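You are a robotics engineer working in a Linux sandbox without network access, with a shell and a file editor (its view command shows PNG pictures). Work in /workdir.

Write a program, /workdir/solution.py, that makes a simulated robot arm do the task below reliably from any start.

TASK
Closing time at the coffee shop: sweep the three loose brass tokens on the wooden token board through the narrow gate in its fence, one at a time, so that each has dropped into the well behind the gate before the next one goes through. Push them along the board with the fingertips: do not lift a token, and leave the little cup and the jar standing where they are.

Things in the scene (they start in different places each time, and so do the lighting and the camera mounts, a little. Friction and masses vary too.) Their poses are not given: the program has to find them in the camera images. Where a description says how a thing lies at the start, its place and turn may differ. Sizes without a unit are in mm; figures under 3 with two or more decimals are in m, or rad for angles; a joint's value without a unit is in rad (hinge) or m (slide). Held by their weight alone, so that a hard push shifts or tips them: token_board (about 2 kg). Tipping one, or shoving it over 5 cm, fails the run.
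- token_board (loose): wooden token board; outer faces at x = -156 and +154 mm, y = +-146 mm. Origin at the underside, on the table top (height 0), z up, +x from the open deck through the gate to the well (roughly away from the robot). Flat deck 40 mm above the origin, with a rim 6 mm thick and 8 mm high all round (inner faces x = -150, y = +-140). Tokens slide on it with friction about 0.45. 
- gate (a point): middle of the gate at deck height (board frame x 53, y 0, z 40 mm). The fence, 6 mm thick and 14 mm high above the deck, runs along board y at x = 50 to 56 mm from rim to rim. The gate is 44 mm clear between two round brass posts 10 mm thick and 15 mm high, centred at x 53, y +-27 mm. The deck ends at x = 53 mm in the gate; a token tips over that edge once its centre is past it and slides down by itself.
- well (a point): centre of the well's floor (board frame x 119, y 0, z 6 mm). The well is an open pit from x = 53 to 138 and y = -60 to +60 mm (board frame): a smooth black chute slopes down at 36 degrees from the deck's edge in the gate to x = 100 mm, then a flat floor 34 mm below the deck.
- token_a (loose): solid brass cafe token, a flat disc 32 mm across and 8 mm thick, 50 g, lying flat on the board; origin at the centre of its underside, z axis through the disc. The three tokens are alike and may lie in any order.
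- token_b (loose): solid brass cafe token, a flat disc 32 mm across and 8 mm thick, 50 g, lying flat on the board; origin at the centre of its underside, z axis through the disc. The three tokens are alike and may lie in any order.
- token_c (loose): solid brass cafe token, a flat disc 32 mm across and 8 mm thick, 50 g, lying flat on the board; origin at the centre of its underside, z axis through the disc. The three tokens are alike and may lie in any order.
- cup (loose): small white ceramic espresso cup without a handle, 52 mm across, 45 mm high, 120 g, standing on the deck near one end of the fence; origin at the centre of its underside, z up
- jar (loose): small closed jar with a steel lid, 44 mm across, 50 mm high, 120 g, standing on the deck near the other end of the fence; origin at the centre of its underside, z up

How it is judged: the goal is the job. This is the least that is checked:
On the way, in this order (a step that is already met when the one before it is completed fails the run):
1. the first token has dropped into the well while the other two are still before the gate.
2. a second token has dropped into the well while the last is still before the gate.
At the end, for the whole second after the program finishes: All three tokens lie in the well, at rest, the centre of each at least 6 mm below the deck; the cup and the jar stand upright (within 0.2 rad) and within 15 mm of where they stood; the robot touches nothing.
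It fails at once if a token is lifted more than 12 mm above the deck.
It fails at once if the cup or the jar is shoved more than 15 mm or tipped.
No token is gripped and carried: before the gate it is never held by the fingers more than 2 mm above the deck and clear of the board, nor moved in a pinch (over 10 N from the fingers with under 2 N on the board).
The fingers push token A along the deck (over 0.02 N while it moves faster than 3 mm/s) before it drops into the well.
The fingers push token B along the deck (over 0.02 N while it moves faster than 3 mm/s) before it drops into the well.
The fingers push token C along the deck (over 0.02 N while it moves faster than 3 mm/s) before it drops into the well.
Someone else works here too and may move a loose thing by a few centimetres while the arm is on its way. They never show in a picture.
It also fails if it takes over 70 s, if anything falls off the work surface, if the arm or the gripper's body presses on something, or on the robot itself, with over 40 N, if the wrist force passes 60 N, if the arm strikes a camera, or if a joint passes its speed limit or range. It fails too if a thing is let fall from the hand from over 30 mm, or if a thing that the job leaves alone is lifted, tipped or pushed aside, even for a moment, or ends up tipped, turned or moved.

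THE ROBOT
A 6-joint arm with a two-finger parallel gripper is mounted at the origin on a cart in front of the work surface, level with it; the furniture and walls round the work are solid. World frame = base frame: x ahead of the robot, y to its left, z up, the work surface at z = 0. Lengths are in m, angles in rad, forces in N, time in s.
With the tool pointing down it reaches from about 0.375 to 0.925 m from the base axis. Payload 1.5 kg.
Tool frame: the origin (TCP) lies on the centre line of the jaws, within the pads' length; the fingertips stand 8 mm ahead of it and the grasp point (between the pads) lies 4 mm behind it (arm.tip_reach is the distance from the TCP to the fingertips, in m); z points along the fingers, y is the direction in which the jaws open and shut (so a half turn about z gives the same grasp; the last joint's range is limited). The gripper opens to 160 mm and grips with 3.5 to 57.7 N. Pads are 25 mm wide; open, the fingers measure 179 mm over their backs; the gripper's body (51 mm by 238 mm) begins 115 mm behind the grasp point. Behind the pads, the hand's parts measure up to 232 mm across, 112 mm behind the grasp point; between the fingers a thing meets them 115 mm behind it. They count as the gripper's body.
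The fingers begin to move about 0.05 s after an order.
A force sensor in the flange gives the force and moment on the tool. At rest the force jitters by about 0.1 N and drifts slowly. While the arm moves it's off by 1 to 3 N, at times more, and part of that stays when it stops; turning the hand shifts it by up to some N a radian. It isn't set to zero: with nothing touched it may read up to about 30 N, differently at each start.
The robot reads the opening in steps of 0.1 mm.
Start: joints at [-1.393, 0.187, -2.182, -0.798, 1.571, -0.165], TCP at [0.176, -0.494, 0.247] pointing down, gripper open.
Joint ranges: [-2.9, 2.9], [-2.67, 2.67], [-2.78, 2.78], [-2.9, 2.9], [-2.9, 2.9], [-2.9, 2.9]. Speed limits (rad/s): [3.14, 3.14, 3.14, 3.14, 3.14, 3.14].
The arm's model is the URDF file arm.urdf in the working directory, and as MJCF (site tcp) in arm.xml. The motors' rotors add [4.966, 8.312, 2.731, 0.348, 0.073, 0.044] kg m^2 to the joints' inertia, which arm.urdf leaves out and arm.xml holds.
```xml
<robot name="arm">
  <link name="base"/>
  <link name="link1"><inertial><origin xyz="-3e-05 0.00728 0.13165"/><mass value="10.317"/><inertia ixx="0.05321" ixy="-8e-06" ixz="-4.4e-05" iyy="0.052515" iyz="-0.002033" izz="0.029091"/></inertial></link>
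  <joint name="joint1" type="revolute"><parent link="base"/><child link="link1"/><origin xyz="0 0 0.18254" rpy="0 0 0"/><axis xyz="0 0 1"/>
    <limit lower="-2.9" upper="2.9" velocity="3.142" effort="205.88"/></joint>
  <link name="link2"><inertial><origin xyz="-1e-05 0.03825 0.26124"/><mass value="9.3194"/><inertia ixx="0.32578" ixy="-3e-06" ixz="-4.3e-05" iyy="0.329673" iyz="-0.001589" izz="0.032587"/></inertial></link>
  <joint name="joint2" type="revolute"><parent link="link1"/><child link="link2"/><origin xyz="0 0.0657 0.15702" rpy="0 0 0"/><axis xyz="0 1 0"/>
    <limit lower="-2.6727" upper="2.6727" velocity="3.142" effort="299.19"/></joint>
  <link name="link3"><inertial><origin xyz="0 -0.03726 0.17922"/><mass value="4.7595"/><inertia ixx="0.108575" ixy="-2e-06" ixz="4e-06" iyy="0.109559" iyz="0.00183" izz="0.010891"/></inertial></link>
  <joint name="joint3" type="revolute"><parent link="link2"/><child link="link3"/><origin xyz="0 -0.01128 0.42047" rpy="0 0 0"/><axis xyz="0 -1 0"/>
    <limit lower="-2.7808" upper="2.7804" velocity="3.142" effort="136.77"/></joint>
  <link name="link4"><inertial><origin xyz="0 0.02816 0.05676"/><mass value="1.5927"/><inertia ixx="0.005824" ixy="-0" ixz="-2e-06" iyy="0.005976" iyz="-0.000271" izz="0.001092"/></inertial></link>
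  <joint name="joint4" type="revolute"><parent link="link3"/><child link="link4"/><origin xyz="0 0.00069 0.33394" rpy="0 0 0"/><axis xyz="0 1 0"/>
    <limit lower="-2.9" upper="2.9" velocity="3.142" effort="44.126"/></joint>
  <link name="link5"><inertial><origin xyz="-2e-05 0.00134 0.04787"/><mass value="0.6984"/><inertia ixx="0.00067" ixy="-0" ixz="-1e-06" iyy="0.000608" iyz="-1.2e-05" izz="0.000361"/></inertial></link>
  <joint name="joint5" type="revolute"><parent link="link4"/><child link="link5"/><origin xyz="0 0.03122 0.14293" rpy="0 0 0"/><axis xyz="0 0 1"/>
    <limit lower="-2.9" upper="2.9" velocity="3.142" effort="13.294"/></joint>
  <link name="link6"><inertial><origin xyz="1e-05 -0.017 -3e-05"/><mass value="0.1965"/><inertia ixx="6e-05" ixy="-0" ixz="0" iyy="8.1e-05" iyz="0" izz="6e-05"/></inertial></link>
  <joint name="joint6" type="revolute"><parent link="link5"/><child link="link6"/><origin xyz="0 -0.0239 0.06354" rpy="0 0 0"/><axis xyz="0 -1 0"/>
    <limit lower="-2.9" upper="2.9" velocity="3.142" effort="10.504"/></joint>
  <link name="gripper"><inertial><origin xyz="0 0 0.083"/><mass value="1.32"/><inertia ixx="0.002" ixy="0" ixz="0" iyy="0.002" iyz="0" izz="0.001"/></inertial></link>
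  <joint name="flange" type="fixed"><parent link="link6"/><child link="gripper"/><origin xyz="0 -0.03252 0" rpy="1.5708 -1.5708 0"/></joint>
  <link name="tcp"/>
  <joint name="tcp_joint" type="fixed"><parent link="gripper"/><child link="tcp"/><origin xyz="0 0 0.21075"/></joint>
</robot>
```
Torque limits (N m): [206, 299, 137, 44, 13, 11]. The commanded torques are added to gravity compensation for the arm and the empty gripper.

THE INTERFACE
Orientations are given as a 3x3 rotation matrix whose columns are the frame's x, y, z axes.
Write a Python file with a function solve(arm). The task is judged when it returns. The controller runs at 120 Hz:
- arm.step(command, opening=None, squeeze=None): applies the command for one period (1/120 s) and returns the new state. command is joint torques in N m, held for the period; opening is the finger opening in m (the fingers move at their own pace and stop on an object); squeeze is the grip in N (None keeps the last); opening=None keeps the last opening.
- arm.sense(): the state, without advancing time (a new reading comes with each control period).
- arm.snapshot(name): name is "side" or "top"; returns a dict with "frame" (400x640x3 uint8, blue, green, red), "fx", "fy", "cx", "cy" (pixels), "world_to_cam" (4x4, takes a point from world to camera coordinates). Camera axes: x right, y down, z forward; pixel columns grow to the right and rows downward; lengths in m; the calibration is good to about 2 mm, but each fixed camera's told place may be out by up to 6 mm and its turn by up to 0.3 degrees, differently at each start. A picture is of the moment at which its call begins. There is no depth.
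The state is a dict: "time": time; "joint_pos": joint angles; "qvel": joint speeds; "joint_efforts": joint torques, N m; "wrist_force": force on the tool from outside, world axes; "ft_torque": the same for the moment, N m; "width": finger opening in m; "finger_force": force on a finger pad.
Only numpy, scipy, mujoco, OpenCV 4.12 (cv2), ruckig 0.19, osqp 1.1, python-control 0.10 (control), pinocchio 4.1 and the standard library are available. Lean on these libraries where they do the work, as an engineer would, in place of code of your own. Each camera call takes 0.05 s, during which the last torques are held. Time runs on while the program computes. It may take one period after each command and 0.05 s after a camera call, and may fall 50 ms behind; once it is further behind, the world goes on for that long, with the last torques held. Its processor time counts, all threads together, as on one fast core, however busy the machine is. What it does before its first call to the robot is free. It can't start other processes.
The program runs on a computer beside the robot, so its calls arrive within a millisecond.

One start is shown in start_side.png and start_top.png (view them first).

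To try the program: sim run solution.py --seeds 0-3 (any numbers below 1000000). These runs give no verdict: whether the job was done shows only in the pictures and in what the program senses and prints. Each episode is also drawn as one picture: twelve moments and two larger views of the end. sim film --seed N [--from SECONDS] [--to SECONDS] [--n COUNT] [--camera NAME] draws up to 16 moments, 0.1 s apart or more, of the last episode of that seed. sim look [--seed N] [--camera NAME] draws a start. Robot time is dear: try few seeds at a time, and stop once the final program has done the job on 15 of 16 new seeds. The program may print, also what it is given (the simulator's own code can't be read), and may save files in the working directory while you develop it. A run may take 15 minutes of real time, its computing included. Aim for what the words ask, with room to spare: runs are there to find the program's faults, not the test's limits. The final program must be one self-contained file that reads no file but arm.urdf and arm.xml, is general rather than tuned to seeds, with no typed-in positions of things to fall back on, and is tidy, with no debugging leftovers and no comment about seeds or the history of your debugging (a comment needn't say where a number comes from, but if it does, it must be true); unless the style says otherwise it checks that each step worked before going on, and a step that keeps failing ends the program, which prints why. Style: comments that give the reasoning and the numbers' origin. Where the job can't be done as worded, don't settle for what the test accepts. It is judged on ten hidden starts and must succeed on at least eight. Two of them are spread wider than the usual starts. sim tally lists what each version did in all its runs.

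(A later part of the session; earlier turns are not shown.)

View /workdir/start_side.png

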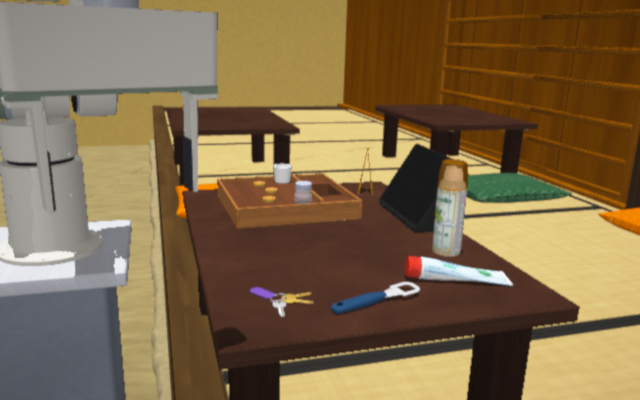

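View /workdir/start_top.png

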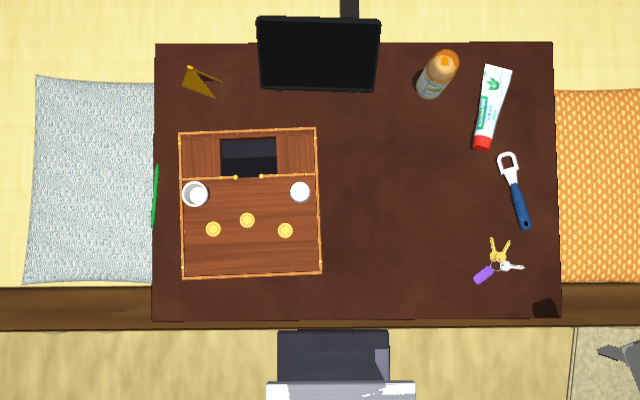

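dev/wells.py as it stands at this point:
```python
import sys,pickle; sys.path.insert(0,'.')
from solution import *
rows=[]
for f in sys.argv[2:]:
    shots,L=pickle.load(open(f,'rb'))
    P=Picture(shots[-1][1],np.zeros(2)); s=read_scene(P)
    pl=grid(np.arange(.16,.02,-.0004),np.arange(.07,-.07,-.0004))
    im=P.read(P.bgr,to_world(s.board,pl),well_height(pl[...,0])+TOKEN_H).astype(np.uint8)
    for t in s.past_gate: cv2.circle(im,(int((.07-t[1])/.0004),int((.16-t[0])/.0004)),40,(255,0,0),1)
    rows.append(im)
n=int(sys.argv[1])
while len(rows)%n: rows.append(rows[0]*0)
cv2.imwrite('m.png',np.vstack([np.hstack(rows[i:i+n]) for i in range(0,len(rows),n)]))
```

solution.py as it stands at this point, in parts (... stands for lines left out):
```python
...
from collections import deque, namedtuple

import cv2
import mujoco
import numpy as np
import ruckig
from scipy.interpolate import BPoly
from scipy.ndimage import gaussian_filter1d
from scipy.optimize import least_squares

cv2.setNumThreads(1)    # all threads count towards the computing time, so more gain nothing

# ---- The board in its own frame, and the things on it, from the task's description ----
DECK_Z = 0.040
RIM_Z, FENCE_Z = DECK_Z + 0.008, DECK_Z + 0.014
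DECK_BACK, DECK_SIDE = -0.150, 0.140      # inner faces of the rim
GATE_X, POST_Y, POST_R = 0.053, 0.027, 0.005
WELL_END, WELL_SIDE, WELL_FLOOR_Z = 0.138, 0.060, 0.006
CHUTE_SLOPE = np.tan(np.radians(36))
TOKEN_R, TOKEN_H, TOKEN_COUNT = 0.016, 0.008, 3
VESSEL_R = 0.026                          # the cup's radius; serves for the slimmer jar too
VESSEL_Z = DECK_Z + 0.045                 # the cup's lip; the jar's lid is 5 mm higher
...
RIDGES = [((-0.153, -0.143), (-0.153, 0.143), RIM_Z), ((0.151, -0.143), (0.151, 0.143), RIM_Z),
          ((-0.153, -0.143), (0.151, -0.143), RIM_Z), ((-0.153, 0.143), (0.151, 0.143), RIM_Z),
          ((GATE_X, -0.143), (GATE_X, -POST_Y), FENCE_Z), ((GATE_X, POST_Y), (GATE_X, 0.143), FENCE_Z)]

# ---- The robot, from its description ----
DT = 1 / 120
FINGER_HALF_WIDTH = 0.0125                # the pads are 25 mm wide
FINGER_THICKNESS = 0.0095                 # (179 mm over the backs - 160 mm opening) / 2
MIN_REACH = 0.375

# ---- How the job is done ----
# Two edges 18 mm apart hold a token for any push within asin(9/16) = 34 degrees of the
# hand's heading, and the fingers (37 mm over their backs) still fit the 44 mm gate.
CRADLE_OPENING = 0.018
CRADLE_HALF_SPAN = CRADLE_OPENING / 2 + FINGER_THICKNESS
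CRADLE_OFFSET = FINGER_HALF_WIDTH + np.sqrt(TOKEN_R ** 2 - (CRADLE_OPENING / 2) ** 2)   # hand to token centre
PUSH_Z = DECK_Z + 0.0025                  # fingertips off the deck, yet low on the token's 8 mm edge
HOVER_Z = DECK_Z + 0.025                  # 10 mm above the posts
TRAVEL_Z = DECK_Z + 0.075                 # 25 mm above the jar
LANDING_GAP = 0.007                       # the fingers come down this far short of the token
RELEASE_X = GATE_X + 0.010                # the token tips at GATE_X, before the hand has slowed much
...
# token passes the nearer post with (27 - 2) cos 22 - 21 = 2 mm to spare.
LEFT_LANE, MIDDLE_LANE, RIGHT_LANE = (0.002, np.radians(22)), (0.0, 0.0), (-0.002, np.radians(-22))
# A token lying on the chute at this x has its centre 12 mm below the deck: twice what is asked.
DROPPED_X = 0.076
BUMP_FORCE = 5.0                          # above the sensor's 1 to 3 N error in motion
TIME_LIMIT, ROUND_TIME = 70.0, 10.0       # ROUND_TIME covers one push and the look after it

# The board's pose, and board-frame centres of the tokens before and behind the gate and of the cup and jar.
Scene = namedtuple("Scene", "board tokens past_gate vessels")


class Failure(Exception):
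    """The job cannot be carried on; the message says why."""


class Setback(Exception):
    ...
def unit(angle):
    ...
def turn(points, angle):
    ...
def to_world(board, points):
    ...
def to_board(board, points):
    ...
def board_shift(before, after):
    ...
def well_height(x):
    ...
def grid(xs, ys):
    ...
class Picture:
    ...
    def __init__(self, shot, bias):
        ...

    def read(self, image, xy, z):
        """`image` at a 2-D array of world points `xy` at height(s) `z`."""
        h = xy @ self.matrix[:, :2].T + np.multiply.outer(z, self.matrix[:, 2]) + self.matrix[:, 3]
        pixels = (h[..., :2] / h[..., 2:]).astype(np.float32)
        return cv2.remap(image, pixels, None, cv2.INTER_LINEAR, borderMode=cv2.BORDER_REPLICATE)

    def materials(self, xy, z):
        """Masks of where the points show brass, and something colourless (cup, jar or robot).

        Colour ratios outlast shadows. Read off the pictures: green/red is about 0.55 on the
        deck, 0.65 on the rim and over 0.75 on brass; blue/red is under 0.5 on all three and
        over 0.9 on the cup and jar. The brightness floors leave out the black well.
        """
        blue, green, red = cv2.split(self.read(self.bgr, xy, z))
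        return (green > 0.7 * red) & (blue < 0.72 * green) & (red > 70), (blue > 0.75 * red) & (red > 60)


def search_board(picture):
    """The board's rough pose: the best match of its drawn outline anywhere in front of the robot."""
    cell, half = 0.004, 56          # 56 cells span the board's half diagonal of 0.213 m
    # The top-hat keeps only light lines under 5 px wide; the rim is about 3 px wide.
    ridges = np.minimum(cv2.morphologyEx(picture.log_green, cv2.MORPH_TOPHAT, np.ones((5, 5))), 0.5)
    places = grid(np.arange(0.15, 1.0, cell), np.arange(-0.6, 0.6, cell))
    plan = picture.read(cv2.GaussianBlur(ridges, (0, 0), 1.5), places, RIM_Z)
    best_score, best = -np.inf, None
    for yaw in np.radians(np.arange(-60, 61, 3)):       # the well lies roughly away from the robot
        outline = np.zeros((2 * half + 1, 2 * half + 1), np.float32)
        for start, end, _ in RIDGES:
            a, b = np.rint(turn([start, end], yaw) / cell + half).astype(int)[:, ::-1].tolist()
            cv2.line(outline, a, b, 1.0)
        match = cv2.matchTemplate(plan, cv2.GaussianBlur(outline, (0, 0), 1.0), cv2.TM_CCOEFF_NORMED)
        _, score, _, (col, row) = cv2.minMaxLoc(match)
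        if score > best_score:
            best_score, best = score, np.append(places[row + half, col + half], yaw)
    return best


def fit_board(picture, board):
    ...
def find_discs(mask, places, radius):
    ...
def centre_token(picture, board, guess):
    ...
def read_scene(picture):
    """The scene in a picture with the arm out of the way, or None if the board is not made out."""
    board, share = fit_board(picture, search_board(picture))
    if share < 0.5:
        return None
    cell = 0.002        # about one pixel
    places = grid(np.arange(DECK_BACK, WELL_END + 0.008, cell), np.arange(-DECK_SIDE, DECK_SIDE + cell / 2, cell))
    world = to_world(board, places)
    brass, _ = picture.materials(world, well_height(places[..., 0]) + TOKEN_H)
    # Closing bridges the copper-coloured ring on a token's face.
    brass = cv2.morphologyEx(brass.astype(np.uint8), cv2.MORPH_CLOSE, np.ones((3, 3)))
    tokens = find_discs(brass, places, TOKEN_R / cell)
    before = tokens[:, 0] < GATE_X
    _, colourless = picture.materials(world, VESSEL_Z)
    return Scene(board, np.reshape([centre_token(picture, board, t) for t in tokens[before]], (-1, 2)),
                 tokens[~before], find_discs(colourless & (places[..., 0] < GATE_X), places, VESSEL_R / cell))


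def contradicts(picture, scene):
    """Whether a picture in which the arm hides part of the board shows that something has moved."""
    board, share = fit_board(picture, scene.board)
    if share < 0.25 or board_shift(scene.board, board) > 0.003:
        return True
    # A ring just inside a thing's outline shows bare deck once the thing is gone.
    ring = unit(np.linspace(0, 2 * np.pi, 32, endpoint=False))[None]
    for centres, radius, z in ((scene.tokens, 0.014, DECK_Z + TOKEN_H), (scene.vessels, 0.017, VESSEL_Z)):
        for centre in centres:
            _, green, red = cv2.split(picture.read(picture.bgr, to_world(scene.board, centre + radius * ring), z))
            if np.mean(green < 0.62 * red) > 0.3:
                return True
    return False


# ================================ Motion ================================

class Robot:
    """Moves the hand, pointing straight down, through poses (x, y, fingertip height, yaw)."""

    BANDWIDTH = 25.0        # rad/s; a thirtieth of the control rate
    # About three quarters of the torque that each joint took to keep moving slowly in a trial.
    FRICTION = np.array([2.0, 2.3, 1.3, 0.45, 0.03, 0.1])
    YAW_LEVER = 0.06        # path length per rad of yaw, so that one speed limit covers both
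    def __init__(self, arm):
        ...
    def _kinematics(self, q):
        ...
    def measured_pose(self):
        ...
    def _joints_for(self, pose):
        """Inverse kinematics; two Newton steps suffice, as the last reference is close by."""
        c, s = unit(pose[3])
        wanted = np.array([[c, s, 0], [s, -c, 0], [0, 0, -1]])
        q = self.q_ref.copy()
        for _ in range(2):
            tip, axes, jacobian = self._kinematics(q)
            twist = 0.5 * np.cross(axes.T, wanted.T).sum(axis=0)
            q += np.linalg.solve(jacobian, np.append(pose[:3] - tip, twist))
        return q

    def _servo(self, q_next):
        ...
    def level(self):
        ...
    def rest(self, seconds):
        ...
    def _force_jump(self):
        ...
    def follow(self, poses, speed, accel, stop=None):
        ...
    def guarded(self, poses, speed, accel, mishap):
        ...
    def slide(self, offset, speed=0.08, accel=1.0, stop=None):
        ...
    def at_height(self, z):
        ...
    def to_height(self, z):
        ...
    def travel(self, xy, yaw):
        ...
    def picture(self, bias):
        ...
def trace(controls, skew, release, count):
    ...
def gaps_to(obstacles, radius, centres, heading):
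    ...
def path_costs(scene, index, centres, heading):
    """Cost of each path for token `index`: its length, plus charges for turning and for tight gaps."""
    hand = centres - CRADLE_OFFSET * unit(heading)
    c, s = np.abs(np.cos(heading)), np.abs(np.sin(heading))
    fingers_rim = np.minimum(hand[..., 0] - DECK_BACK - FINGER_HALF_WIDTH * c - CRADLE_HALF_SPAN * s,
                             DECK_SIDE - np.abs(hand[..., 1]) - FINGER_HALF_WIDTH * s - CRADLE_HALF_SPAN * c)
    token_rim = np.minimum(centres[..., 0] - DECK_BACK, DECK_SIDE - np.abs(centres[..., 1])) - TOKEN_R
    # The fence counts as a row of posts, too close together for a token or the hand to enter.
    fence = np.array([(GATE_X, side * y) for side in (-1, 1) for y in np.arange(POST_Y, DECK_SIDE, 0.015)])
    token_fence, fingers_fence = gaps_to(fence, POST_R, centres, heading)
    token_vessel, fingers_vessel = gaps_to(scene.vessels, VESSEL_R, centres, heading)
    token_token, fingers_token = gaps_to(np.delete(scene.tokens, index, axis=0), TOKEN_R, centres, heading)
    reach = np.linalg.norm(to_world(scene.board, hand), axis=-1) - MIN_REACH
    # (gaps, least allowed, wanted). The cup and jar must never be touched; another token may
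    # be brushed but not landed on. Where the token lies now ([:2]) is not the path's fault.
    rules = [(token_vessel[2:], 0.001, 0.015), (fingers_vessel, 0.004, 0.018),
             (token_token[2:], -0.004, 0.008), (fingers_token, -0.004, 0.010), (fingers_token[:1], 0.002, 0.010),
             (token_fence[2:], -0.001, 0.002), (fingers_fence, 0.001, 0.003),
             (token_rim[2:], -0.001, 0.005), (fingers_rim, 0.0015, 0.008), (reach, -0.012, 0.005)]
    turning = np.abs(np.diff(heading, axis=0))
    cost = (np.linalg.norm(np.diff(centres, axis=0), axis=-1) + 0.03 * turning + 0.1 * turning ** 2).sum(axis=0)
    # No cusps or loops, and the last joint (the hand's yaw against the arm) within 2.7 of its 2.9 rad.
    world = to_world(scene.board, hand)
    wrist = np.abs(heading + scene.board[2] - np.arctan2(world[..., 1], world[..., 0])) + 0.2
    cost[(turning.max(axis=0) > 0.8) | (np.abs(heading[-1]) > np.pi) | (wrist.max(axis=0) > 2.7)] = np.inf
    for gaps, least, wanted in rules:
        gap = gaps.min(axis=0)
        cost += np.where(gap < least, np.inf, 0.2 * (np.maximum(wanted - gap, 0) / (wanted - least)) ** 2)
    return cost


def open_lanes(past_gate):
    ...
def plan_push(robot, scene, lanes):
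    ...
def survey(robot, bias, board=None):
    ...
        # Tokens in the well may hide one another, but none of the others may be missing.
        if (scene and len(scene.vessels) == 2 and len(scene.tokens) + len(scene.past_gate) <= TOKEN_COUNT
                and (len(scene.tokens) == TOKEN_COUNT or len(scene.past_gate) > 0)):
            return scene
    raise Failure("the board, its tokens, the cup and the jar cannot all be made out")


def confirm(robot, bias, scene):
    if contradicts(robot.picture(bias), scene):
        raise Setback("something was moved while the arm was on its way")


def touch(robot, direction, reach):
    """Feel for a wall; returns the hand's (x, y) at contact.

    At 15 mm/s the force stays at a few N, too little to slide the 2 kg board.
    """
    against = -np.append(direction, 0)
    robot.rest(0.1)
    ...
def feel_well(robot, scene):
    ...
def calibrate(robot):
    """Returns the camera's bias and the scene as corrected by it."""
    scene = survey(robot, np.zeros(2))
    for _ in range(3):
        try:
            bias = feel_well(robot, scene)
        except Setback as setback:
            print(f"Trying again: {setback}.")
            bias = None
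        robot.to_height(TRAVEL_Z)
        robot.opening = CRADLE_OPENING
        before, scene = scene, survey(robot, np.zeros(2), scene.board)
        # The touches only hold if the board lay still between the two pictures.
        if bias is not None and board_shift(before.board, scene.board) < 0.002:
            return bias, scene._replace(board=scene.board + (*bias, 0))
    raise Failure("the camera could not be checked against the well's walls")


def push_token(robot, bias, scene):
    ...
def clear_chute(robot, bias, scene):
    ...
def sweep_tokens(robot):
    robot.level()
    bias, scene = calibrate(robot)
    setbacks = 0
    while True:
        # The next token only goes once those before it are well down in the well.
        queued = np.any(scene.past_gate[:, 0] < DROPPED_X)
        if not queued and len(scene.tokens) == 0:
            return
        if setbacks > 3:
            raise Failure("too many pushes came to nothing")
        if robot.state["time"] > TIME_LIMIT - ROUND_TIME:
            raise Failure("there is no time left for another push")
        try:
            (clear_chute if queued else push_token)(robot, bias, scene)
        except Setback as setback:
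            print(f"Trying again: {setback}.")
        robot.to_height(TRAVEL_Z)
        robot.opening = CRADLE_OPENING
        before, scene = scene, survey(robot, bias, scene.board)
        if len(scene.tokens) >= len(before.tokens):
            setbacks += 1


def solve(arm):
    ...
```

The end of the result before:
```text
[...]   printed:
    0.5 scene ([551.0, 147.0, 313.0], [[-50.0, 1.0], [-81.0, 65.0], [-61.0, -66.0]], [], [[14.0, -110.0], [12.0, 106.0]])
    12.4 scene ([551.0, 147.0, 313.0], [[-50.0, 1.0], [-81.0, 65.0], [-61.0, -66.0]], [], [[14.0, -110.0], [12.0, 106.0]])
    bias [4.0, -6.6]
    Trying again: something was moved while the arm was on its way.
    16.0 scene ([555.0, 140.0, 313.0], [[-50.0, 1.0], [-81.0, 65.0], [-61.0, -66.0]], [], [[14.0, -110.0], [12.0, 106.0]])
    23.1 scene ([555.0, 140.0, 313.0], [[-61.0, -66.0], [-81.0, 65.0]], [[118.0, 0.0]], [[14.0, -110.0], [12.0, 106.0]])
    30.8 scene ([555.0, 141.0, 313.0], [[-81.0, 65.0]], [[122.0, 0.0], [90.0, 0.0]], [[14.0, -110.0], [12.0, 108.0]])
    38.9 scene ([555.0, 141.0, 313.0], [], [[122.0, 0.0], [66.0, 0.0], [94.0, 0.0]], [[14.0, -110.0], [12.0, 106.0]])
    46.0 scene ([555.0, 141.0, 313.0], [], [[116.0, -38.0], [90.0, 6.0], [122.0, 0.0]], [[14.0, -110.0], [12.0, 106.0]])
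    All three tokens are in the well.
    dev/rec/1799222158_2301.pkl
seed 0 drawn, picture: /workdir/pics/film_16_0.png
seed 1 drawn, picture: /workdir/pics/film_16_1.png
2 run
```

```bash
cd /workdir; (for s in $(seq 74 160); do sim look --seed $s --camera top >/dev/null; done)
cat > dev/marg.py <<'E'
import sys,pickle,glob; sys.path.insert(0,'.')
import solution as S
from solution import *
np.set_printoptions(precision=2,suppress=True,linewidth=200)
fs=sorted(glob.glob('dev/rec/*.pkl'))
shot=dict(pickle.load(open(fs[0],'rb'))[0][0][1])
fb=S.fit_board; S.fit_board=lambda p,b:(fb(p,b)[0],1)
rows=[]
for s in range(2,161):
    shot['frame']=cv2.imread(f'pics/look_{s}.png'); P=Picture(shot,np.zeros(2)); sc=read_scene(P)
    if (len(sc.tokens),len(sc.past_gate),len(sc.vessels))!=(3,0,2): print('BAD',s,sc); continue
    tk=P.read(P.bgr,to_world(sc.board,sc.tokens)[None],.048)[0].mean(0)
    dk=np.median(P.read(P.bgr,to_world(sc.board,grid(np.linspace(-.14,-.11,5),np.linspace(-.12,.12,20))),.04).reshape(-1,3),0)
    rows.append([tk[1]/tk[2],tk[0]/tk[1],tk[2],dk[1]/dk[2],dk[0]/dk[2],dk[2],*sc.board,np.linalg.norm(to_world(sc.board,sc.tokens),axis=1).min()])
print('tG/R tB/G tR dG/R dB/R dR board rmin'); print(np.percentile(rows,[0,5,50,95,100],axis=0))
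S.fit_board=fb
for f in fs[:-2]:
    shots,L=pickle.load(open(f,'rb')); out=[]; sc=None
    for t,sh in shots:
        P=Picture(sh,np.zeros(2)); r=read_scene(P)
        if r and len(r.vessels)==2 and len(r.tokens)+len(r.past_gate)==3 and fit_board(P,r.board)[1]>.93: sc=r; continue
        b,share=fit_board(P,search_board(P)); ring=unit(np.linspace(0,6.28,32))[None]
        vis=[P.materials(to_world(sc.board,c+.014*ring),.048)[0].mean() for c in sc.tokens]
        out.append('%.2f %.1f %s'%(share,board_shift(sc.board,b)*1e3,np.array(vis)))
    print('ff %.2f'%L[L[:,0]>18,11].max(),' | '.join(out))
E
python3 dev/marg.py
```

```text
BAD 95 Scene(board=array([ 0.55,  0.15, -0.12]), tokens=array([[-0.03,  0.01],
       [-0.08,  0.07]]), past_gate=array([], shape=(0, 2), dtype=float64), vessels=array([[ 0.02, -0.11],
       [ 0.01,  0.11]]))
BAD 132 Scene(board=array([0.52, 0.04, 0.22]), tokens=array([[-0.06,  0.07]]), past_gate=array([], shape=(0, 2), dtype=float64), vessels=array([[ 0.02, -0.11],
       [ 0.02,  0.11]]))
tG/R tB/G tR dG/R dB/R dR board rmin
[[  0.77   0.36 231.1    0.51   0.27  79.01   0.44  -0.13  -0.36   0.38]
 [  0.9    0.38 250.88   0.52   0.29 130.77   0.47  -0.08  -0.34   0.39]
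 [  0.98   0.45 255.     0.56   0.32 161.87   0.51   0.06  -0.04   0.44]
 [  1.     0.57 255.     0.58   0.34 198.63   0.55   0.18   0.29   0.48]
 [  1.     0.65 255.     0.63   0.4  218.18   0.57   0.22   0.33   0.51]]
ff 0.26 0.58 0.2 [0.09 0.28 0.  ] | 0.79 0.2 [1.   0.56 1.  ] | 0.85 0.1 [1. 1.] | 0.90 0.1 [1.]
ff 0.23 0.58 0.1 [0.16 0.5  1.  ] | 0.85 0.0 [1. 1. 1.] | 0.89 0.1 [1. 1.] | 0.84 0.1 [0.44 1.  ] | 0.90 0.1 [1.] | 0.84 0.1 [1.]
ff 0.48 0.65 0.1 [0.19 0.28 1.  ] | 0.79 0.1 [0.91 1.   1.  ] | 0.92 0.1 [0.62 0.47] | 0.87 0.1 [1.]
ff 0.41 0.62 0.1 [0.   0.   0.56] | 0.79 0.1 [1.   1.   0.59] | 0.89 0.1 [1. 1.] | 0.88 0.1 [1.]
ff 0.37 0.53 0.1 [0. 1. 0.] | 0.76 0.2 [1.   1.   0.91] | 0.88 0.1 [1. 1.] | 0.85 0.1 [1.]
ff 0.35 0.58 0.3 [0.31 1.   0.66] | 0.76 0.3 [1. 1. 1.] | 0.85 0.2 [1. 1.] | 0.84 0.2 [1.]
ff 0.26 0.59 0.1 [0.03 1.   0.06] | 0.88 0.1 [1.   0.09 0.09] | 0.89 0.1 [1. 1.] | 0.90 0.1 [1.]
ff 0.15 0.58 0.1 [0.06 0.   0.  ] | 0.85 0.0 [1.   1.   0.34] | 0.84 0.1 [1. 1.] | 0.87 0.0 [1.]
ff 0.45 0.67 0.2 [0.62 0.   0.25] | 0.89 0.1 [1.   0.   0.31] | 0.89 0.0 [1. 1.] | 0.91 0.0 [1.]
ff 0.28 0.58 0.2 [0. 0. 1.] | 0.78 0.1 [1.   0.25 1.  ] | 0.87 0.1 [1. 1.] | 0.85 0.0 [1.]
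ff 0.25 0.58 0.2 [0.94 0.   0.25] | 0.85 0.1 [0. 1. 1.] | 0.85 0.1 [1. 1.] | 0.86 0.1 [1.]
ff 0.19 0.57 0.2 [0.88 0.   1.  ] | 0.78 0.2 [1. 1. 1.] | 0.82 0.1 [1. 1.] | 0.92 0.1 [1.]
```

```bash
cd /workdir; python3 - <<'E'
import cv2,numpy as np
o=[]
for s in (95,132):
    f=cv2.imread(f'pics/look_{s}.png'); o.append(cv2.resize(f[90:330,170:410],None,fx=3,fy=3,interpolation=cv2.INTER_CUBIC))
cv2.imwrite('m.png',np.hstack(o))
E
```

View /workdir/m.png

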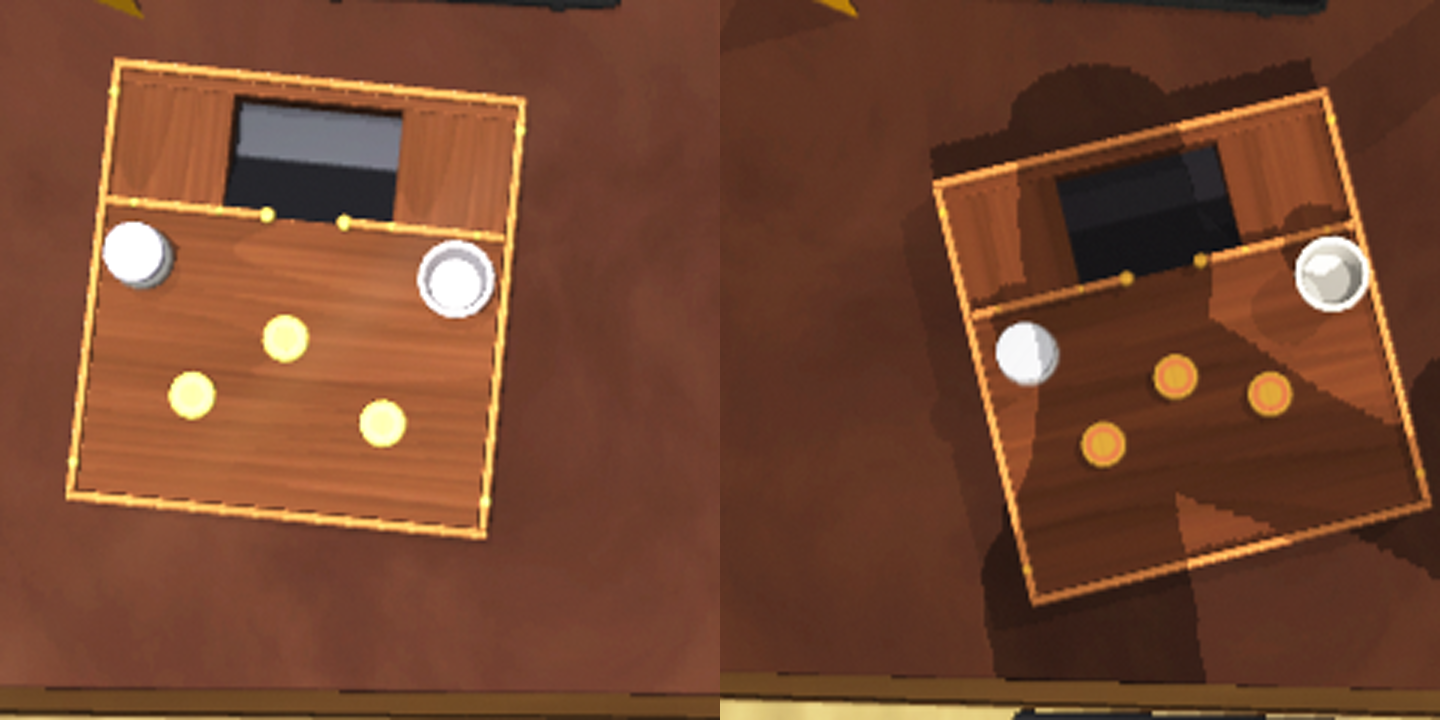

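```bash
cd /workdir; cat > dev/hue.py <<'E'
import sys,pickle,glob; sys.path.insert(0,'.')
import solution as S
from solution import *
np.set_printoptions(precision=2,suppress=True,linewidth=200)
fs=sorted(glob.glob('dev/rec/*.pkl'))
shot=dict(pickle.load(open(fs[0],'rb'))[0][0][1])
fb=S.fit_board; S.fit_board=lambda p,b:(fb(p,b)[0],1)
def hs(x): x=x.reshape(-1,3); return (x[:,1]-x[:,0])/np.maximum(x[:,2]-x[:,0],1),(x[:,2]-x[:,0])/x[:,2]
rows=[]
d=grid(np.linspace(-1,1,15),np.linspace(-1,1,15)).reshape(-1,2); d=d[np.linalg.norm(d,axis=1)<1][None]
for s in range(2,161):
    shot['frame']=cv2.imread(f'pics/look_{s}.png'); P=Picture(shot,np.zeros(2)); sc=read_scene(P)
    h,sa=hs(np.vstack([P.read(P.bgr,to_world(sc.board,t+.014*d),.048) for t in sc.tokens]))
    hd,sd=hs(P.read(P.bgr,to_world(sc.board,grid(np.linspace(-.14,-.115,8),np.linspace(-.12,.12,40))),.04))
    hv,sv=hs(np.vstack([P.read(P.bgr,to_world(sc.board,t+.02*d),.085) for t in sc.vessels]))
    rows.append([*np.percentile(h,[10,50]),*np.percentile(sa,[10,50]),*np.percentile(hd,[50,99]),np.percentile(sd,1),*np.percentile(sv,[50,90])])
    if s in (95,132): print(s,np.array(rows[-1]))
print('tok hue10 50, sat10 50, deck hue50 99, sat1, vessel sat 50 90'); print(np.percentile(rows,[0,5,50,95,100],axis=0))
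f=cv2.imread('pics/look_95.png'); print(f[231,292:304].tolist()); f=cv2.imread('pics/look_132.png'); print(f[215,312:332].tolist())
E
python3 dev/hue.py
```

```text
95 [0.97 0.99 0.18 0.24 0.35 0.37 0.64 0.   0.  ]
132 [0.4  0.53 0.69 0.72 0.31 0.33 0.67 0.01 0.1 ]
tok hue10 50, sat10 50, deck hue50 99, sat1, vessel sat 50 90
[[ 0.4   0.53  0.18  0.24  0.31  0.32  0.57 -0.01  0.  ]
 [ 0.51  0.69  0.34  0.38  0.32  0.33  0.64  0.    0.01]
 [ 0.72  0.87  0.5   0.53  0.35  0.37  0.67  0.    0.08]
 [ 0.91  0.97  0.59  0.63  0.38  0.39  0.7   0.05  0.16]
 [ 0.97  0.99  0.69  0.72  0.4   0.42  0.72  0.1   0.19]]
[[214, 254, 255], [200, 254, 255], [187, 255, 255], [186, 255, 255], [184, 255, 255], [178, 255, 255], [183, 255, 255], [187, 255, 255], [188, 255, 255], [208, 255, 255], [216, 254, 255], [194, 255, 255]]
[[22, 37, 67], [23, 35, 65], [36, 95, 139], [56, 164, 220], [71, 134, 233], [70, 132, 231], [60, 166, 227], [60, 170, 227], [59, 168, 224], [59, 165, 221], [58, 168, 225], [58, 168, 225], [59, 170, 226], [63, 157, 228], [71, 131, 233], [68, 139, 232], [59, 166, 226], [36, 83, 132], [29, 48, 90], [27, 45, 85]]
```

```bash
cd /workdir; python3 - <<'E'
s=open('solution.py').read()
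a=s.index('    def materials(self'); b=s.index('def search_board')
s=s[:a]+'''    def materials(self, xy, z):
        """Masks of where the points show brass, wood, and something white or grey.

        Hue (0 red, 1 yellow) outlasts both shadow and glare. Measured over many lightings,
        it is 0.31 to 0.42 on the deck and 0.53 or more on brass. Saturation is over 0.55 on
        the deck and under 0.2 on the cup and jar. Brass only gets that pale in a glare that
        blows out its red, which tells it from the grey sheen of the well.
        """
        blue, green, red = cv2.split(self.read(self.bgr, xy, z))
        hue = (green - blue) / np.maximum(red - blue, 1)
        saturation = (red - blue) / np.maximum(red, 1)
        brass = (hue > 0.47) & (red > 70) & (saturation > np.where(red > 240, 0.08, 0.3))
        return brass, (hue < 0.44) & (saturation > 0.45), (saturation < 0.2) & (red > 60)


'''+s[b:]
a=s.index('    world = to_world(board, places)\n    brass'); b=s.index('# ================================ Motion')
s=s[:a]+'''    world, x, aside = to_world(board, places), places[..., 0], np.abs(places[..., 1])
    _, _, white = picture.materials(world, VESSEL_Z)
    vessels = find_discs(white & (x < GATE_X), places, VESSEL_R / cell)
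    brass, _, _ = picture.materials(world, well_height(x) + TOKEN_H)
    # The fence, the rim and warmly lit china can pass for brass, so look only where a token can be.
    brass &= (x < GATE_X - POST_R) | (aside < POST_Y - POST_R) | ((x > GATE_X + POST_R) & (aside < WELL_SIDE))
    for vessel in vessels:
        brass &= np.linalg.norm(places - vessel, axis=-1) > VESSEL_R
    # Closing bridges the copper-coloured ring on a token's face.
    brass = cv2.morphologyEx(brass.astype(np.uint8), cv2.MORPH_CLOSE, np.ones((3, 3)))
    tokens = find_discs(brass, places, TOKEN_R / cell)
    before = tokens[:, 0] < GATE_X
    on_deck = np.reshape([centre_token(picture, board, token) for token in tokens[before]], (-1, 2))
    return Scene(board, on_deck, tokens[~before], vessels)


def contradicts(picture, scene):
    """Whether a picture in which the arm hides part of the board shows that something has moved."""
    board, share = fit_board(picture, search_board(picture))
    if share < 0.25 or board_shift(scene.board, board) > 0.003:
        return True
    # A ring just inside a thing's outline shows bare wood once the thing is gone.
    ring = unit(np.linspace(0, 2 * np.pi, 32, endpoint=False))[None]
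    for centres, radius, z in ((scene.tokens, 0.0145, DECK_Z + TOKEN_H), (scene.vessels, 0.017, VESSEL_Z)):
        for centre in centres:
            _, wood, _ = picture.materials(to_world(scene.board, centre + radius * ring), z)
            if wood.mean() > 0.3:
                return True
    return False


def unchanged(before, after):
    """Whether two scenes agree to within 3 mm."""
    old, new = (np.vstack([scene.tokens, scene.past_gate, scene.vessels]) for scene in (before, after))
    return (board_shift(before.board, after.board) < 0.003 and len(old) == len(new)
            and np.linalg.norm(old[:, None] - new, axis=-1).min(axis=1).max() < 0.003)


'''+s[b:]
s=s.replace('''# The board's pose, and board-frame centres of the tokens before and behind the gate and of the cup and jar.
Scene = namedtuple("Scene", "board tokens past_gate vessels")''','''# The board's pose, and board-frame centres of the tokens before and behind the gate and of the
# cup and jar. `seen_twice` is set when the survey before this one showed the same.
Scene = namedtuple("Scene", "board tokens past_gate vessels seen_twice", defaults=[False])''')
s=s.replace('''def confirm(robot, bias, scene):
    if contradicts(robot.picture(bias), scene):''','''def confirm(robot, bias, scene):
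    """A last look before the fingers go down.

    Two clear views that agree outweigh this half-hidden one, so that a trick of the
    light cannot hold up the job for ever.
    """
    if not scene.seen_twice and contradicts(robot.picture(bias), scene):''')
s=s.replace('''            return bias, scene._replace(board=scene.board + (*bias, 0))
''','''            return bias, scene._replace(board=scene.board + (*bias, 0))
        scene = scene._replace(seen_twice=unchanged(before, scene))
''')
s=s.replace('''        if len(scene.tokens) >= len(before.tokens):
''','''        scene = scene._replace(seen_twice=unchanged(before, scene))
        if len(scene.tokens) >= len(before.tokens):
''')
open('solution.py','w').write(s)
E
sed -i 's/out.append(.%.2f %.1f %s.%(share,/out.append("%s %.2f %.1f %s"%(contradicts(P,sc),share,/; s/P.materials(to_world(sc.board,c+.014\*ring),.048)\[0\]/P.materials(to_world(sc.board,c+.0145*ring),.048)[1]/; s/rows.append(\[tk/rm=np.linalg.norm(to_world(sc.board,sc.tokens),axis=1).min(); rm<.42 and print(s,rm); rows.append([tk/' dev/marg.py; python3 dev/marg.py; python3 dev/wells.py 5 dev/rec/*.pkl
python3 - <<'E'
import sys; sys.path.insert(0,'.')
from solution import *
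class A:
    tip_reach=.008
    def sense(s): return {'joint_pos':np.array([-.1,.1,-2.4,-.9,1.57,0]),'wrist_force':np.zeros(3)}
R=Robot(A())
for z in (.0425,.065,.115):
  for r in (.42,.39,.375,.363,.355,.345,.335):
    for i in range(5): R.q_ref=R._joints_for(np.array([r,0,z,0]))
    R._kinematics(R.q_ref); print(z,r,R.q_ref.round(2),R.data.xpos[4].round(3))
E
```

View /workdir/m.png

```text
4 0.41620082815406606
5 0.4181844754398716
11 0.3938153156854122
20 0.4195016565662652
22 0.4014304342539593
28 0.4040457488744004
33 0.41858296657743876
35 0.4081271670169561
37 0.3934591813207669
38 0.41313264167427055
40 0.41983730218091764
42 0.4151340701947608
44 0.4019305742539745
47 0.4187444644356764
48 0.40539517077411125
50 0.4075897367194625
57 0.39619462668296535
62 0.39117557146941734
65 0.41186165839913313
67 0.41762825936549536
85 0.4171518195162875
86 0.41979371149463834
90 0.41526287814938123
97 0.3933904299584458
103 0.39703796025349863
104 0.41784372497071626
106 0.40039609265478077
107 0.40589985795382044
109 0.38253038141151546
111 0.4063501449778031
118 0.4002913656163882
120 0.4127837960553292
122 0.41602380962562313
133 0.4049682851935208
134 0.388904894789873
138 0.39509360197116034
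139 0.40637715524778967
140 0.4096025905845683
147 0.3931193488196892
148 0.41429849684547937
154 0.4080616678388474
156 0.38846120716140603
159 0.3983001112123611
tG/R tB/G tR dG/R dB/R dR board rmin
[[  0.75   0.35 223.09   0.51   0.27  79.01   0.44  -0.13  -0.36   0.38]
 [  0.88   0.38 250.26   0.52   0.29 125.78   0.47  -0.08  -0.34   0.39]
 [  0.98   0.45 255.     0.56   0.32 161.87   0.51   0.06  -0.04   0.44]
 [  1.     0.58 255.     0.58   0.34 198.63   0.55   0.18   0.29   0.48]
 [  1.     0.69 255.     0.63   0.4  218.18   0.57   0.22   0.33   0.51]]
ff 0.26 False 0.58 0.2 [0. 0. 0.] | False 0.79 0.2 [0. 0. 0.] | False 0.85 0.1 [0. 0.] | False 0.90 0.1 [0.]
ff 0.23 False 0.58 0.1 [0. 0. 0.] | False 0.85 0.0 [0. 0. 0.] | False 0.89 0.1 [0. 0.] | False 0.84 0.1 [0. 0.] | False 0.90 0.1 [0.] | False 0.84 0.1 [0.]
ff 0.48 False 0.65 0.1 [0. 0. 0.] | False 0.79 0.1 [0. 0. 0.] | False 0.92 0.1 [0. 0.] | False 0.87 0.1 [0.]
ff 0.41 False 0.62 0.1 [0. 0. 0.] | False 0.79 0.1 [0. 0. 0.] | False 0.89 0.1 [0. 0.] | False 0.88 0.1 [0.]
ff 0.37 False 0.53 0.1 [0. 0. 0.] | False 0.76 0.2 [0. 0. 0.] | False 0.88 0.1 [0. 0.] | False 0.85 0.1 [0.]
ff 0.35 False 0.58 0.3 [0. 0. 0.] | False 0.76 0.3 [0. 0. 0.] | False 0.85 0.2 [0. 0.] | False 0.84 0.2 [0.]
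ff 0.26 False 0.59 0.1 [0. 0. 0.] | False 0.88 0.1 [0. 0. 0.] | False 0.89 0.1 [0. 0.] | False 0.90 0.1 [0.]
ff 0.15 False 0.58 0.1 [0.   0.   0.03] | False 0.85 0.0 [0. 0. 0.] | False 0.84 0.1 [0. 0.] | False 0.87 0.0 [0.]
ff 0.45 False 0.67 0.2 [0. 0. 0.] | False 0.89 0.1 [0. 0. 0.] | False 0.89 0.0 [0. 0.] | False 0.91 0.0 [0.]
ff 0.28 False 0.58 0.2 [0. 0. 0.] | False 0.78 0.1 [0. 0. 0.] | False 0.87 0.1 [0. 0.] | False 0.85 0.0 [0.]
ff 0.25 False 0.58 0.2 [0. 0. 0.] | False 0.85 0.1 [0. 0. 0.] | False 0.85 0.1 [0. 0.] | False 0.86 0.1 [0.]
ff 0.19 False 0.57 0.2 [0. 0. 0.] | False 0.78 0.2 [0. 0. 0.] | False 0.82 0.1 [0. 0.] | False 0.92 0.1 [0.]
0.0425 0.42 [-0.21  0.78 -2.64 -1.85  1.57 -0.21] [0.212 0.012 0.318]
0.0425 0.39 [-0.22  0.83 -2.73 -2.    1.57 -0.22] [0.182 0.015 0.318]
0.0425 0.375 [-0.23  0.88 -2.78 -2.09  1.57 -0.23] [0.167 0.017 0.318]
0.0425 0.363 [-0.24  0.93 -2.82 -2.18  1.57 -0.24] [0.155 0.019 0.318]
0.0425 0.355 [-0.25  0.96 -2.85 -2.24  1.57 -0.25] [0.147 0.02  0.318]
0.0425 0.345 [-0.25  1.02 -2.88 -2.34  1.57 -0.25] [0.137 0.021 0.318]
0.0425 0.335 [-0.26  1.1  -2.92 -2.45  1.57 -0.26] [0.127 0.023 0.318]
0.065 0.42 [-0.21  0.67 -2.64 -1.74  1.57 -0.21] [0.212 0.012 0.34 ]
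0.065 0.39 [-0.22  0.71 -2.74 -1.87  1.57 -0.22] [0.182 0.015 0.34 ]
0.065 0.375 [-0.23  0.74 -2.79 -1.96  1.57 -0.23] [0.167 0.017 0.34 ]
0.065 0.363 [-0.24  0.78 -2.83 -2.03  1.57 -0.24] [0.155 0.019 0.34 ]
0.065 0.355 [-0.25  0.81 -2.85 -2.09  1.57 -0.25] [0.147 0.02  0.34 ]
0.065 0.345 [-0.25  0.86 -2.89 -2.18  1.57 -0.25] [0.137 0.021 0.34 ]
0.065 0.335 [-0.26  0.92 -2.93 -2.28  1.57 -0.26] [0.127 0.023 0.34 ]
0.115 0.42 [-0.21  0.42 -2.62 -1.48  1.57 -0.21] [0.212 0.012 0.39 ]
0.115 0.39 [-0.22  0.42 -2.71 -1.56  1.57 -0.22] [0.182 0.015 0.39 ]
0.115 0.375 [-0.23  0.42 -2.76 -1.61  1.57 -0.23] [0.167 0.017 0.39 ]
0.115 0.363 [-0.24  0.42 -2.8  -1.65  1.57 -0.24] [0.155 0.019 0.39 ]
0.115 0.355 [-0.25  0.43 -2.82 -1.68  1.57 -0.25] [0.147 0.02  0.39 ]
0.115 0.345 [-0.25  0.44 -2.86 -1.72  1.57 -0.25] [0.137 0.021 0.39 ]
0.115 0.335 [-0.26  0.46 -2.89 -1.78  1.57 -0.26] [0.127 0.023 0.39 ]
```

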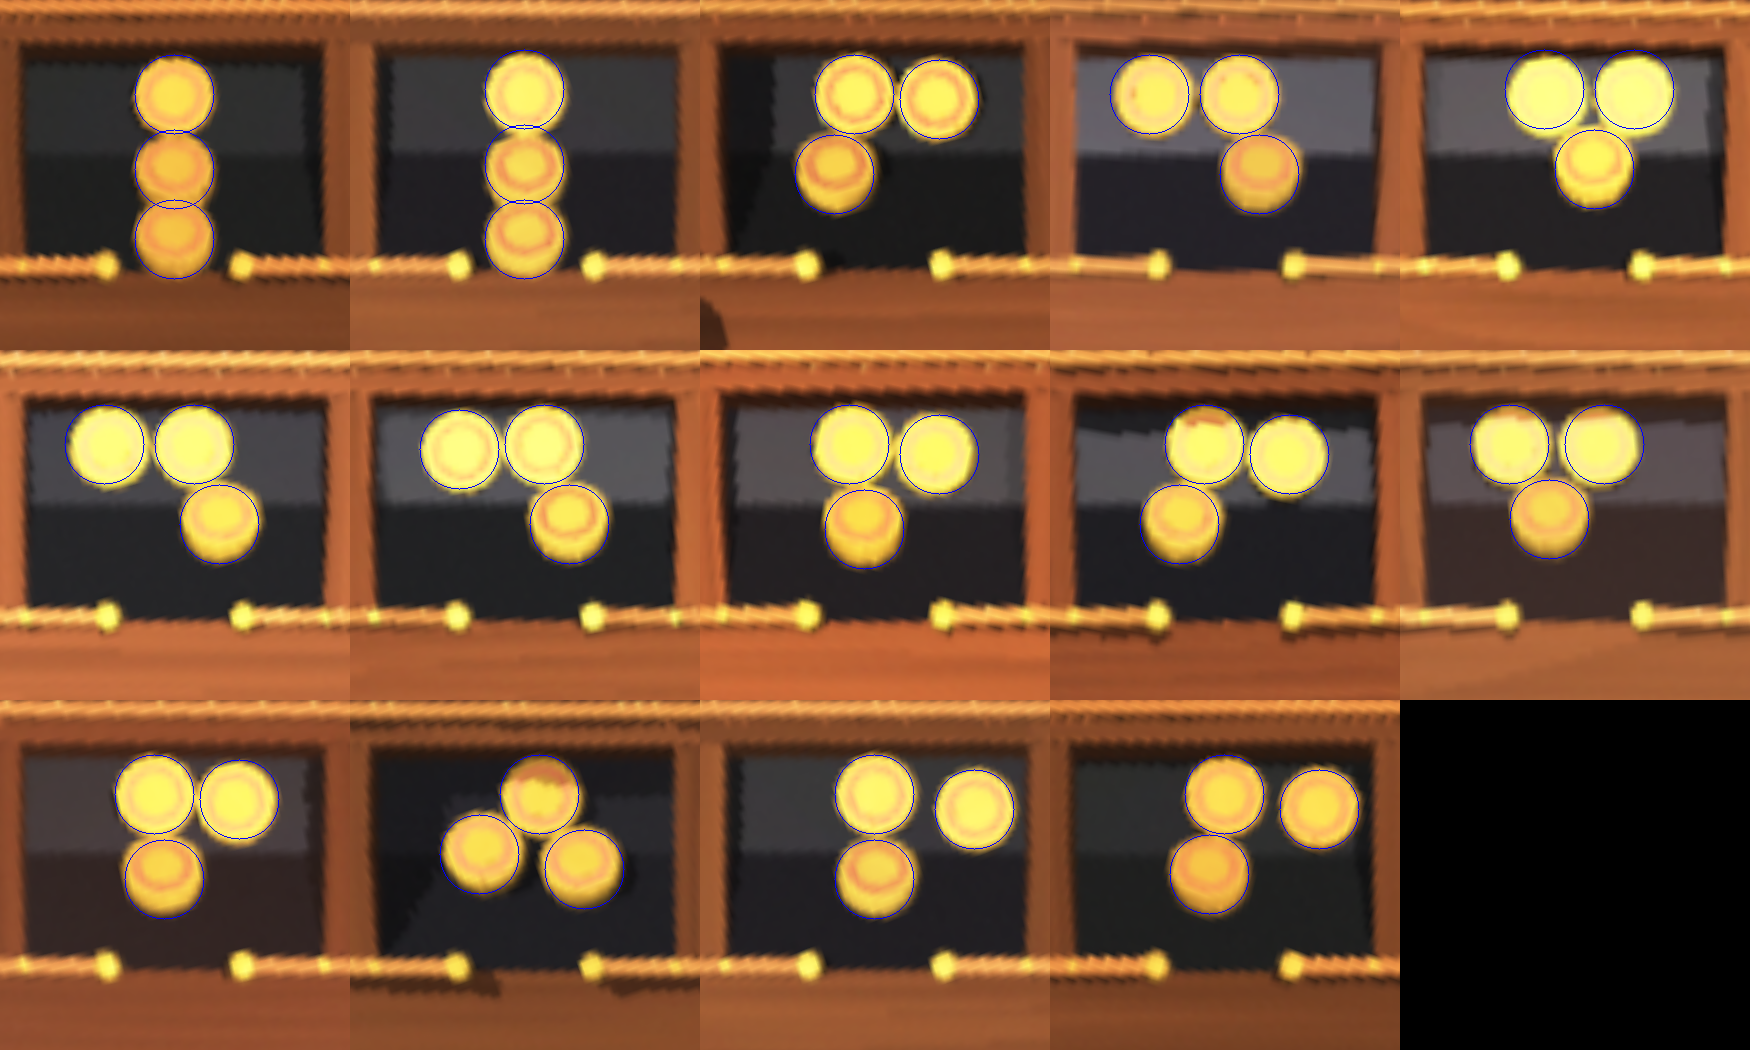

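```bash
cd /workdir; python3 - <<'E'
s=open('solution.py').read()
s=s.replace('''MIN_REACH = 0.375
''','''# Pointing straight down, the elbow is at its stop at a reach of 0.375 m and 0.06 rad off it at
# UPRIGHT_REACH. Closer in, the hand leans to keep the wrist out there: 8 degrees at MIN_REACH.
UPRIGHT_REACH, MIN_REACH = 0.395, 0.360
HAND_LENGTH = 0.251                       # wrist axis to fingertips, from arm.xml
''')
s=s.replace('''"""Moves the hand, pointing straight down, through''','''"""Moves the hand, pointing down, through''')
s=s.replace('''        wanted = np.array([[c, s, 0], [s, -c, 0], [0, 0, -1]])
''','''        reach = np.linalg.norm(pose[:2])
        # logaddexp is max(0, .) with its corner rounded over 4 mm.
        lean = 0.004 * np.logaddexp(0, (UPRIGHT_REACH - reach) / 0.004) / HAND_LENGTH
        tilt = Rotation.from_rotvec(lean / reach * np.array([-pose[1], pose[0], 0])).as_matrix()
        wanted = tilt @ np.array([[c, s, 0], [s, -c, 0], [0, 0, -1]])
        # Leaning lowers a corner of the fingers, some 20 mm from their middle.
        target = pose[:3] + (0, 0, 0.02 * lean)
''')
s=s.replace("np.append(pose[:3] - tip, twist)","np.append(target - tip, twist)")
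s=s.replace("from scipy.optimize import least_squares\n","from scipy.optimize import least_squares\nfrom scipy.spatial.transform import Rotation\n")
s=s.replace("(reach, -0.012, 0.005)]","(reach, 0.0, 0.02)]")
open('solution.py','w').write(s)
E
cat >> dev/wrap.py <<'E'
        L = np.array(w.log); print('q3min %.2f |q6| %.2f ff %.2f' % (L[:,3].min(), abs(L[:,6]).max(), L[L[:,0]>18,11].max()))
E
python3 - <<'E'
import sys; sys.path.insert(0,'/workdir')
import os; os.chdir('/workdir')
from solution import *
class A:
    tip_reach=.008
    def sense(s): return {'joint_pos':np.array([-.1,.1,-2.4,-.9,1.57,0]),'wrist_force':np.zeros(3)}
R=Robot(A())
for z in (.0425,.065,.115):
  for r in (.42,.39,.375,.36,.35):
    for i in range(5): R.q_ref=R._joints_for(np.array([r,0,z,0]))
    print(z,r,R.q_ref.round(2))
E
cat solution.py dev/wrap.py > dev/t.py; sim run dev/t.py --seeds 95,132,109 | grep -v drawn
(cat dev/t.py; echo; echo 'UPRIGHT_REACH, MIN_REACH = 0.435, 0.40') > dev/tf.py; sim run dev/tf.py --seeds 62
```

```text
0.0425 0.42 [-0.21  0.78 -2.64 -1.85  1.57 -0.21]
0.0425 0.39 [-0.22  0.79 -2.71 -1.91  1.57 -0.22]
0.0425 0.375 [-0.22  0.73 -2.71 -1.79  1.55 -0.22]
0.0425 0.36 [-0.22  0.66 -2.7  -1.66  1.54 -0.22]
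0.0425 0.35 [-0.22  0.62 -2.7  -1.57  1.53 -0.21]
0.065 0.42 [-0.21  0.67 -2.64 -1.74  1.57 -0.21]
0.065 0.39 [-0.22  0.67 -2.71 -1.79  1.57 -0.22]
0.065 0.375 [-0.22  0.6  -2.71 -1.66  1.55 -0.22]
0.065 0.36 [-0.22  0.54 -2.7  -1.53  1.54 -0.22]
0.065 0.35 [-0.22  0.5  -2.69 -1.44  1.53 -0.21]
0.115 0.42 [-0.21  0.42 -2.62 -1.48  1.57 -0.21]
0.115 0.39 [-0.22  0.39 -2.69 -1.48  1.57 -0.22]
0.115 0.375 [-0.22  0.33 -2.67 -1.35  1.55 -0.22]
0.115 0.36 [-0.22  0.27 -2.65 -1.22  1.54 -0.22]
0.115 0.35 [-0.22  0.24 -2.64 -1.13  1.53 -0.21]
seed 95: ran (37.17 s, 0.55 s of it while the program computed)
  peaks (forces smoothed over 0.04 s; joint_speed as a share of its limit): {'wrist_N': 6.11, 'joint_speed': 0.56}
  printed:
    0.5 scene ([561.0, 142.0, -87.0], [[-77.0, 66.0], [-83.0, -67.0], [-31.0, 6.0]], [], [[18.0, -108.0], [14.0, 108.0]])
    13.0 scene ([561.0, 142.0, -87.0], [[-31.0, 6.0], [-77.0, 66.0], [-83.0, -67.0]], [], [[18.0, -108.0], [14.0, 108.0]])
    bias [0.6, 7.9]
    20.2 scene ([562.0, 150.0, -87.0], [[-83.0, -67.0], [-77.0, 66.0]], [[118.0, -6.0]], [[18.0, -108.0], [14.0, 108.0]])
    27.8 scene ([562.0, 150.0, -87.0], [[-77.0, 66.0]], [[122.0, -8.0], [96.0, 14.0]], [[18.0, -108.0], [14.0, 108.0]])
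    35.7 scene ([562.0, 150.0, -87.0], [], [[122.0, 26.0], [90.0, -18.0], [122.0, -6.0]], [[18.0, -108.0], [14.0, 108.0]])
    All three tokens are in the well.
    dev/rec/1799222468_283.pkl
    q3min -2.65 |q6| 0.98 ff 0.26
seed 132: ran (36.18 s, 0.55 s of it while the program computed)
  peaks (forces smoothed over 0.04 s; joint_speed as a share of its limit): {'wrist_N': 5.19, 'joint_speed': 0.46}
  printed:
    0.5 scene ([533.0, 19.0, 268.0], [[-50.0, -53.0], [-57.0, 71.0], [-23.0, 10.0]], [], [[20.0, -112.0], [16.0, 106.0]])
    12.6 scene ([533.0, 19.0, 269.0], [[-51.0, -52.0], [-57.0, 71.0], [-23.0, 10.0]], [], [[20.0, -112.0], [16.0, 106.0]])
    bias [-4.1, 5.0]
    19.7 scene ([529.0, 24.0, 269.0], [[-50.0, -52.0], [-57.0, 71.0]], [[116.0, -6.0]], [[20.0, -112.0], [16.0, 106.0]])
    26.9 scene ([529.0, 24.0, 269.0], [[-57.0, 71.0]], [[100.0, 16.0], [122.0, -8.0]], [[20.0, -112.0], [16.0, 106.0]])
    34.7 scene ([529.0, 24.0, 269.0], [], [[122.0, 28.0], [90.0, -12.0], [122.0, -8.0]], [[20.0, -112.0], [16.0, 106.0]])
    All three tokens are in the well.
    dev/rec/1799222466_22758.pkl
    q3min -2.68 |q6| 1.18 ff 0.43
seed 109: ran (37.14 s, 0.55 s of it while the program computed)
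  peaks (forces smoothed over 0.04 s; joint_speed as a share of its limit): {'wrist_N': 4.52, 'joint_speed': 0.61}
  printed:
    0.5 scene ([471.0, 120.0, -117.0], [[-51.0, -66.0], [-68.0, 58.0], [-45.0, 1.0]], [], [[16.0, -108.0], [18.0, 108.0]])
    12.9 scene ([471.0, 120.0, -117.0], [[-51.0, -66.0], [-68.0, 58.0], [-45.0, 1.0]], [], [[16.0, -108.0], [18.0, 108.0]])
    bias [3.7, 8.9]
    20.2 scene ([474.0, 129.0, -117.0], [[-68.0, 58.0], [-51.0, -66.0]], [[116.0, -6.0]], [[16.0, -108.0], [18.0, 108.0]])
    27.4 scene ([474.0, 129.0, -117.0], [[-68.0, 58.0]], [[122.0, -10.0], [122.0, 24.0]], [[16.0, -108.0], [18.0, 108.0]])
    35.6 scene ([474.0, 129.0, -117.0], [], [[124.0, 28.0], [124.0, -10.0], [94.0, 8.0]], [[16.0, -108.0], [18.0, 108.0]])
    All three tokens are in the well.
    dev/rec/1799222467_8330.pkl
    q3min -2.72 |q6| 1.21 ff 0.38
3 run
seed 62: ran (38.81 s, 0.57 s of it while the program computed)
  peaks (forces smoothed over 0.04 s; joint_speed as a share of its limit): {'wrist_N': 4.63, 'joint_speed': 0.64}
  printed:
    0.5 scene ([463.0, 205.0, -148.0], [[-26.0, 6.0], [-57.0, -82.0], [-63.0, 79.0]], [], [[20.0, -108.0], [14.0, 104.0]])
    12.8 scene ([463.0, 205.0, -148.0], [[-26.0, 6.0], [-57.0, -82.0], [-63.0, 79.0]], [], [[20.0, -108.0], [14.0, 104.0]])
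    bias [6.3, 1.0]
    20.0 scene ([469.0, 206.0, -148.0], [[-57.0, -82.0], [-63.0, 79.0]], [[118.0, -6.0]], [[20.0, -108.0], [14.0, 104.0]])
    28.7 scene ([469.0, 206.0, -148.0], [[-57.0, -82.0]], [[98.0, 14.0], [122.0, -8.0]], [[20.0, -108.0], [14.0, 104.0]])
    37.3 scene ([469.0, 206.0, -148.0], [], [[122.0, 26.0], [90.0, -12.0], [122.0, -10.0]], [[20.0, -108.0], [14.0, 104.0]])
    All three tokens are in the well.
    dev/rec/1799222501_12519.pkl
    q3min -2.59 |q6| 1.63 ff 0.32
seed 62 drawn, picture: /workdir/pics/film_20_62.png
1 run
```

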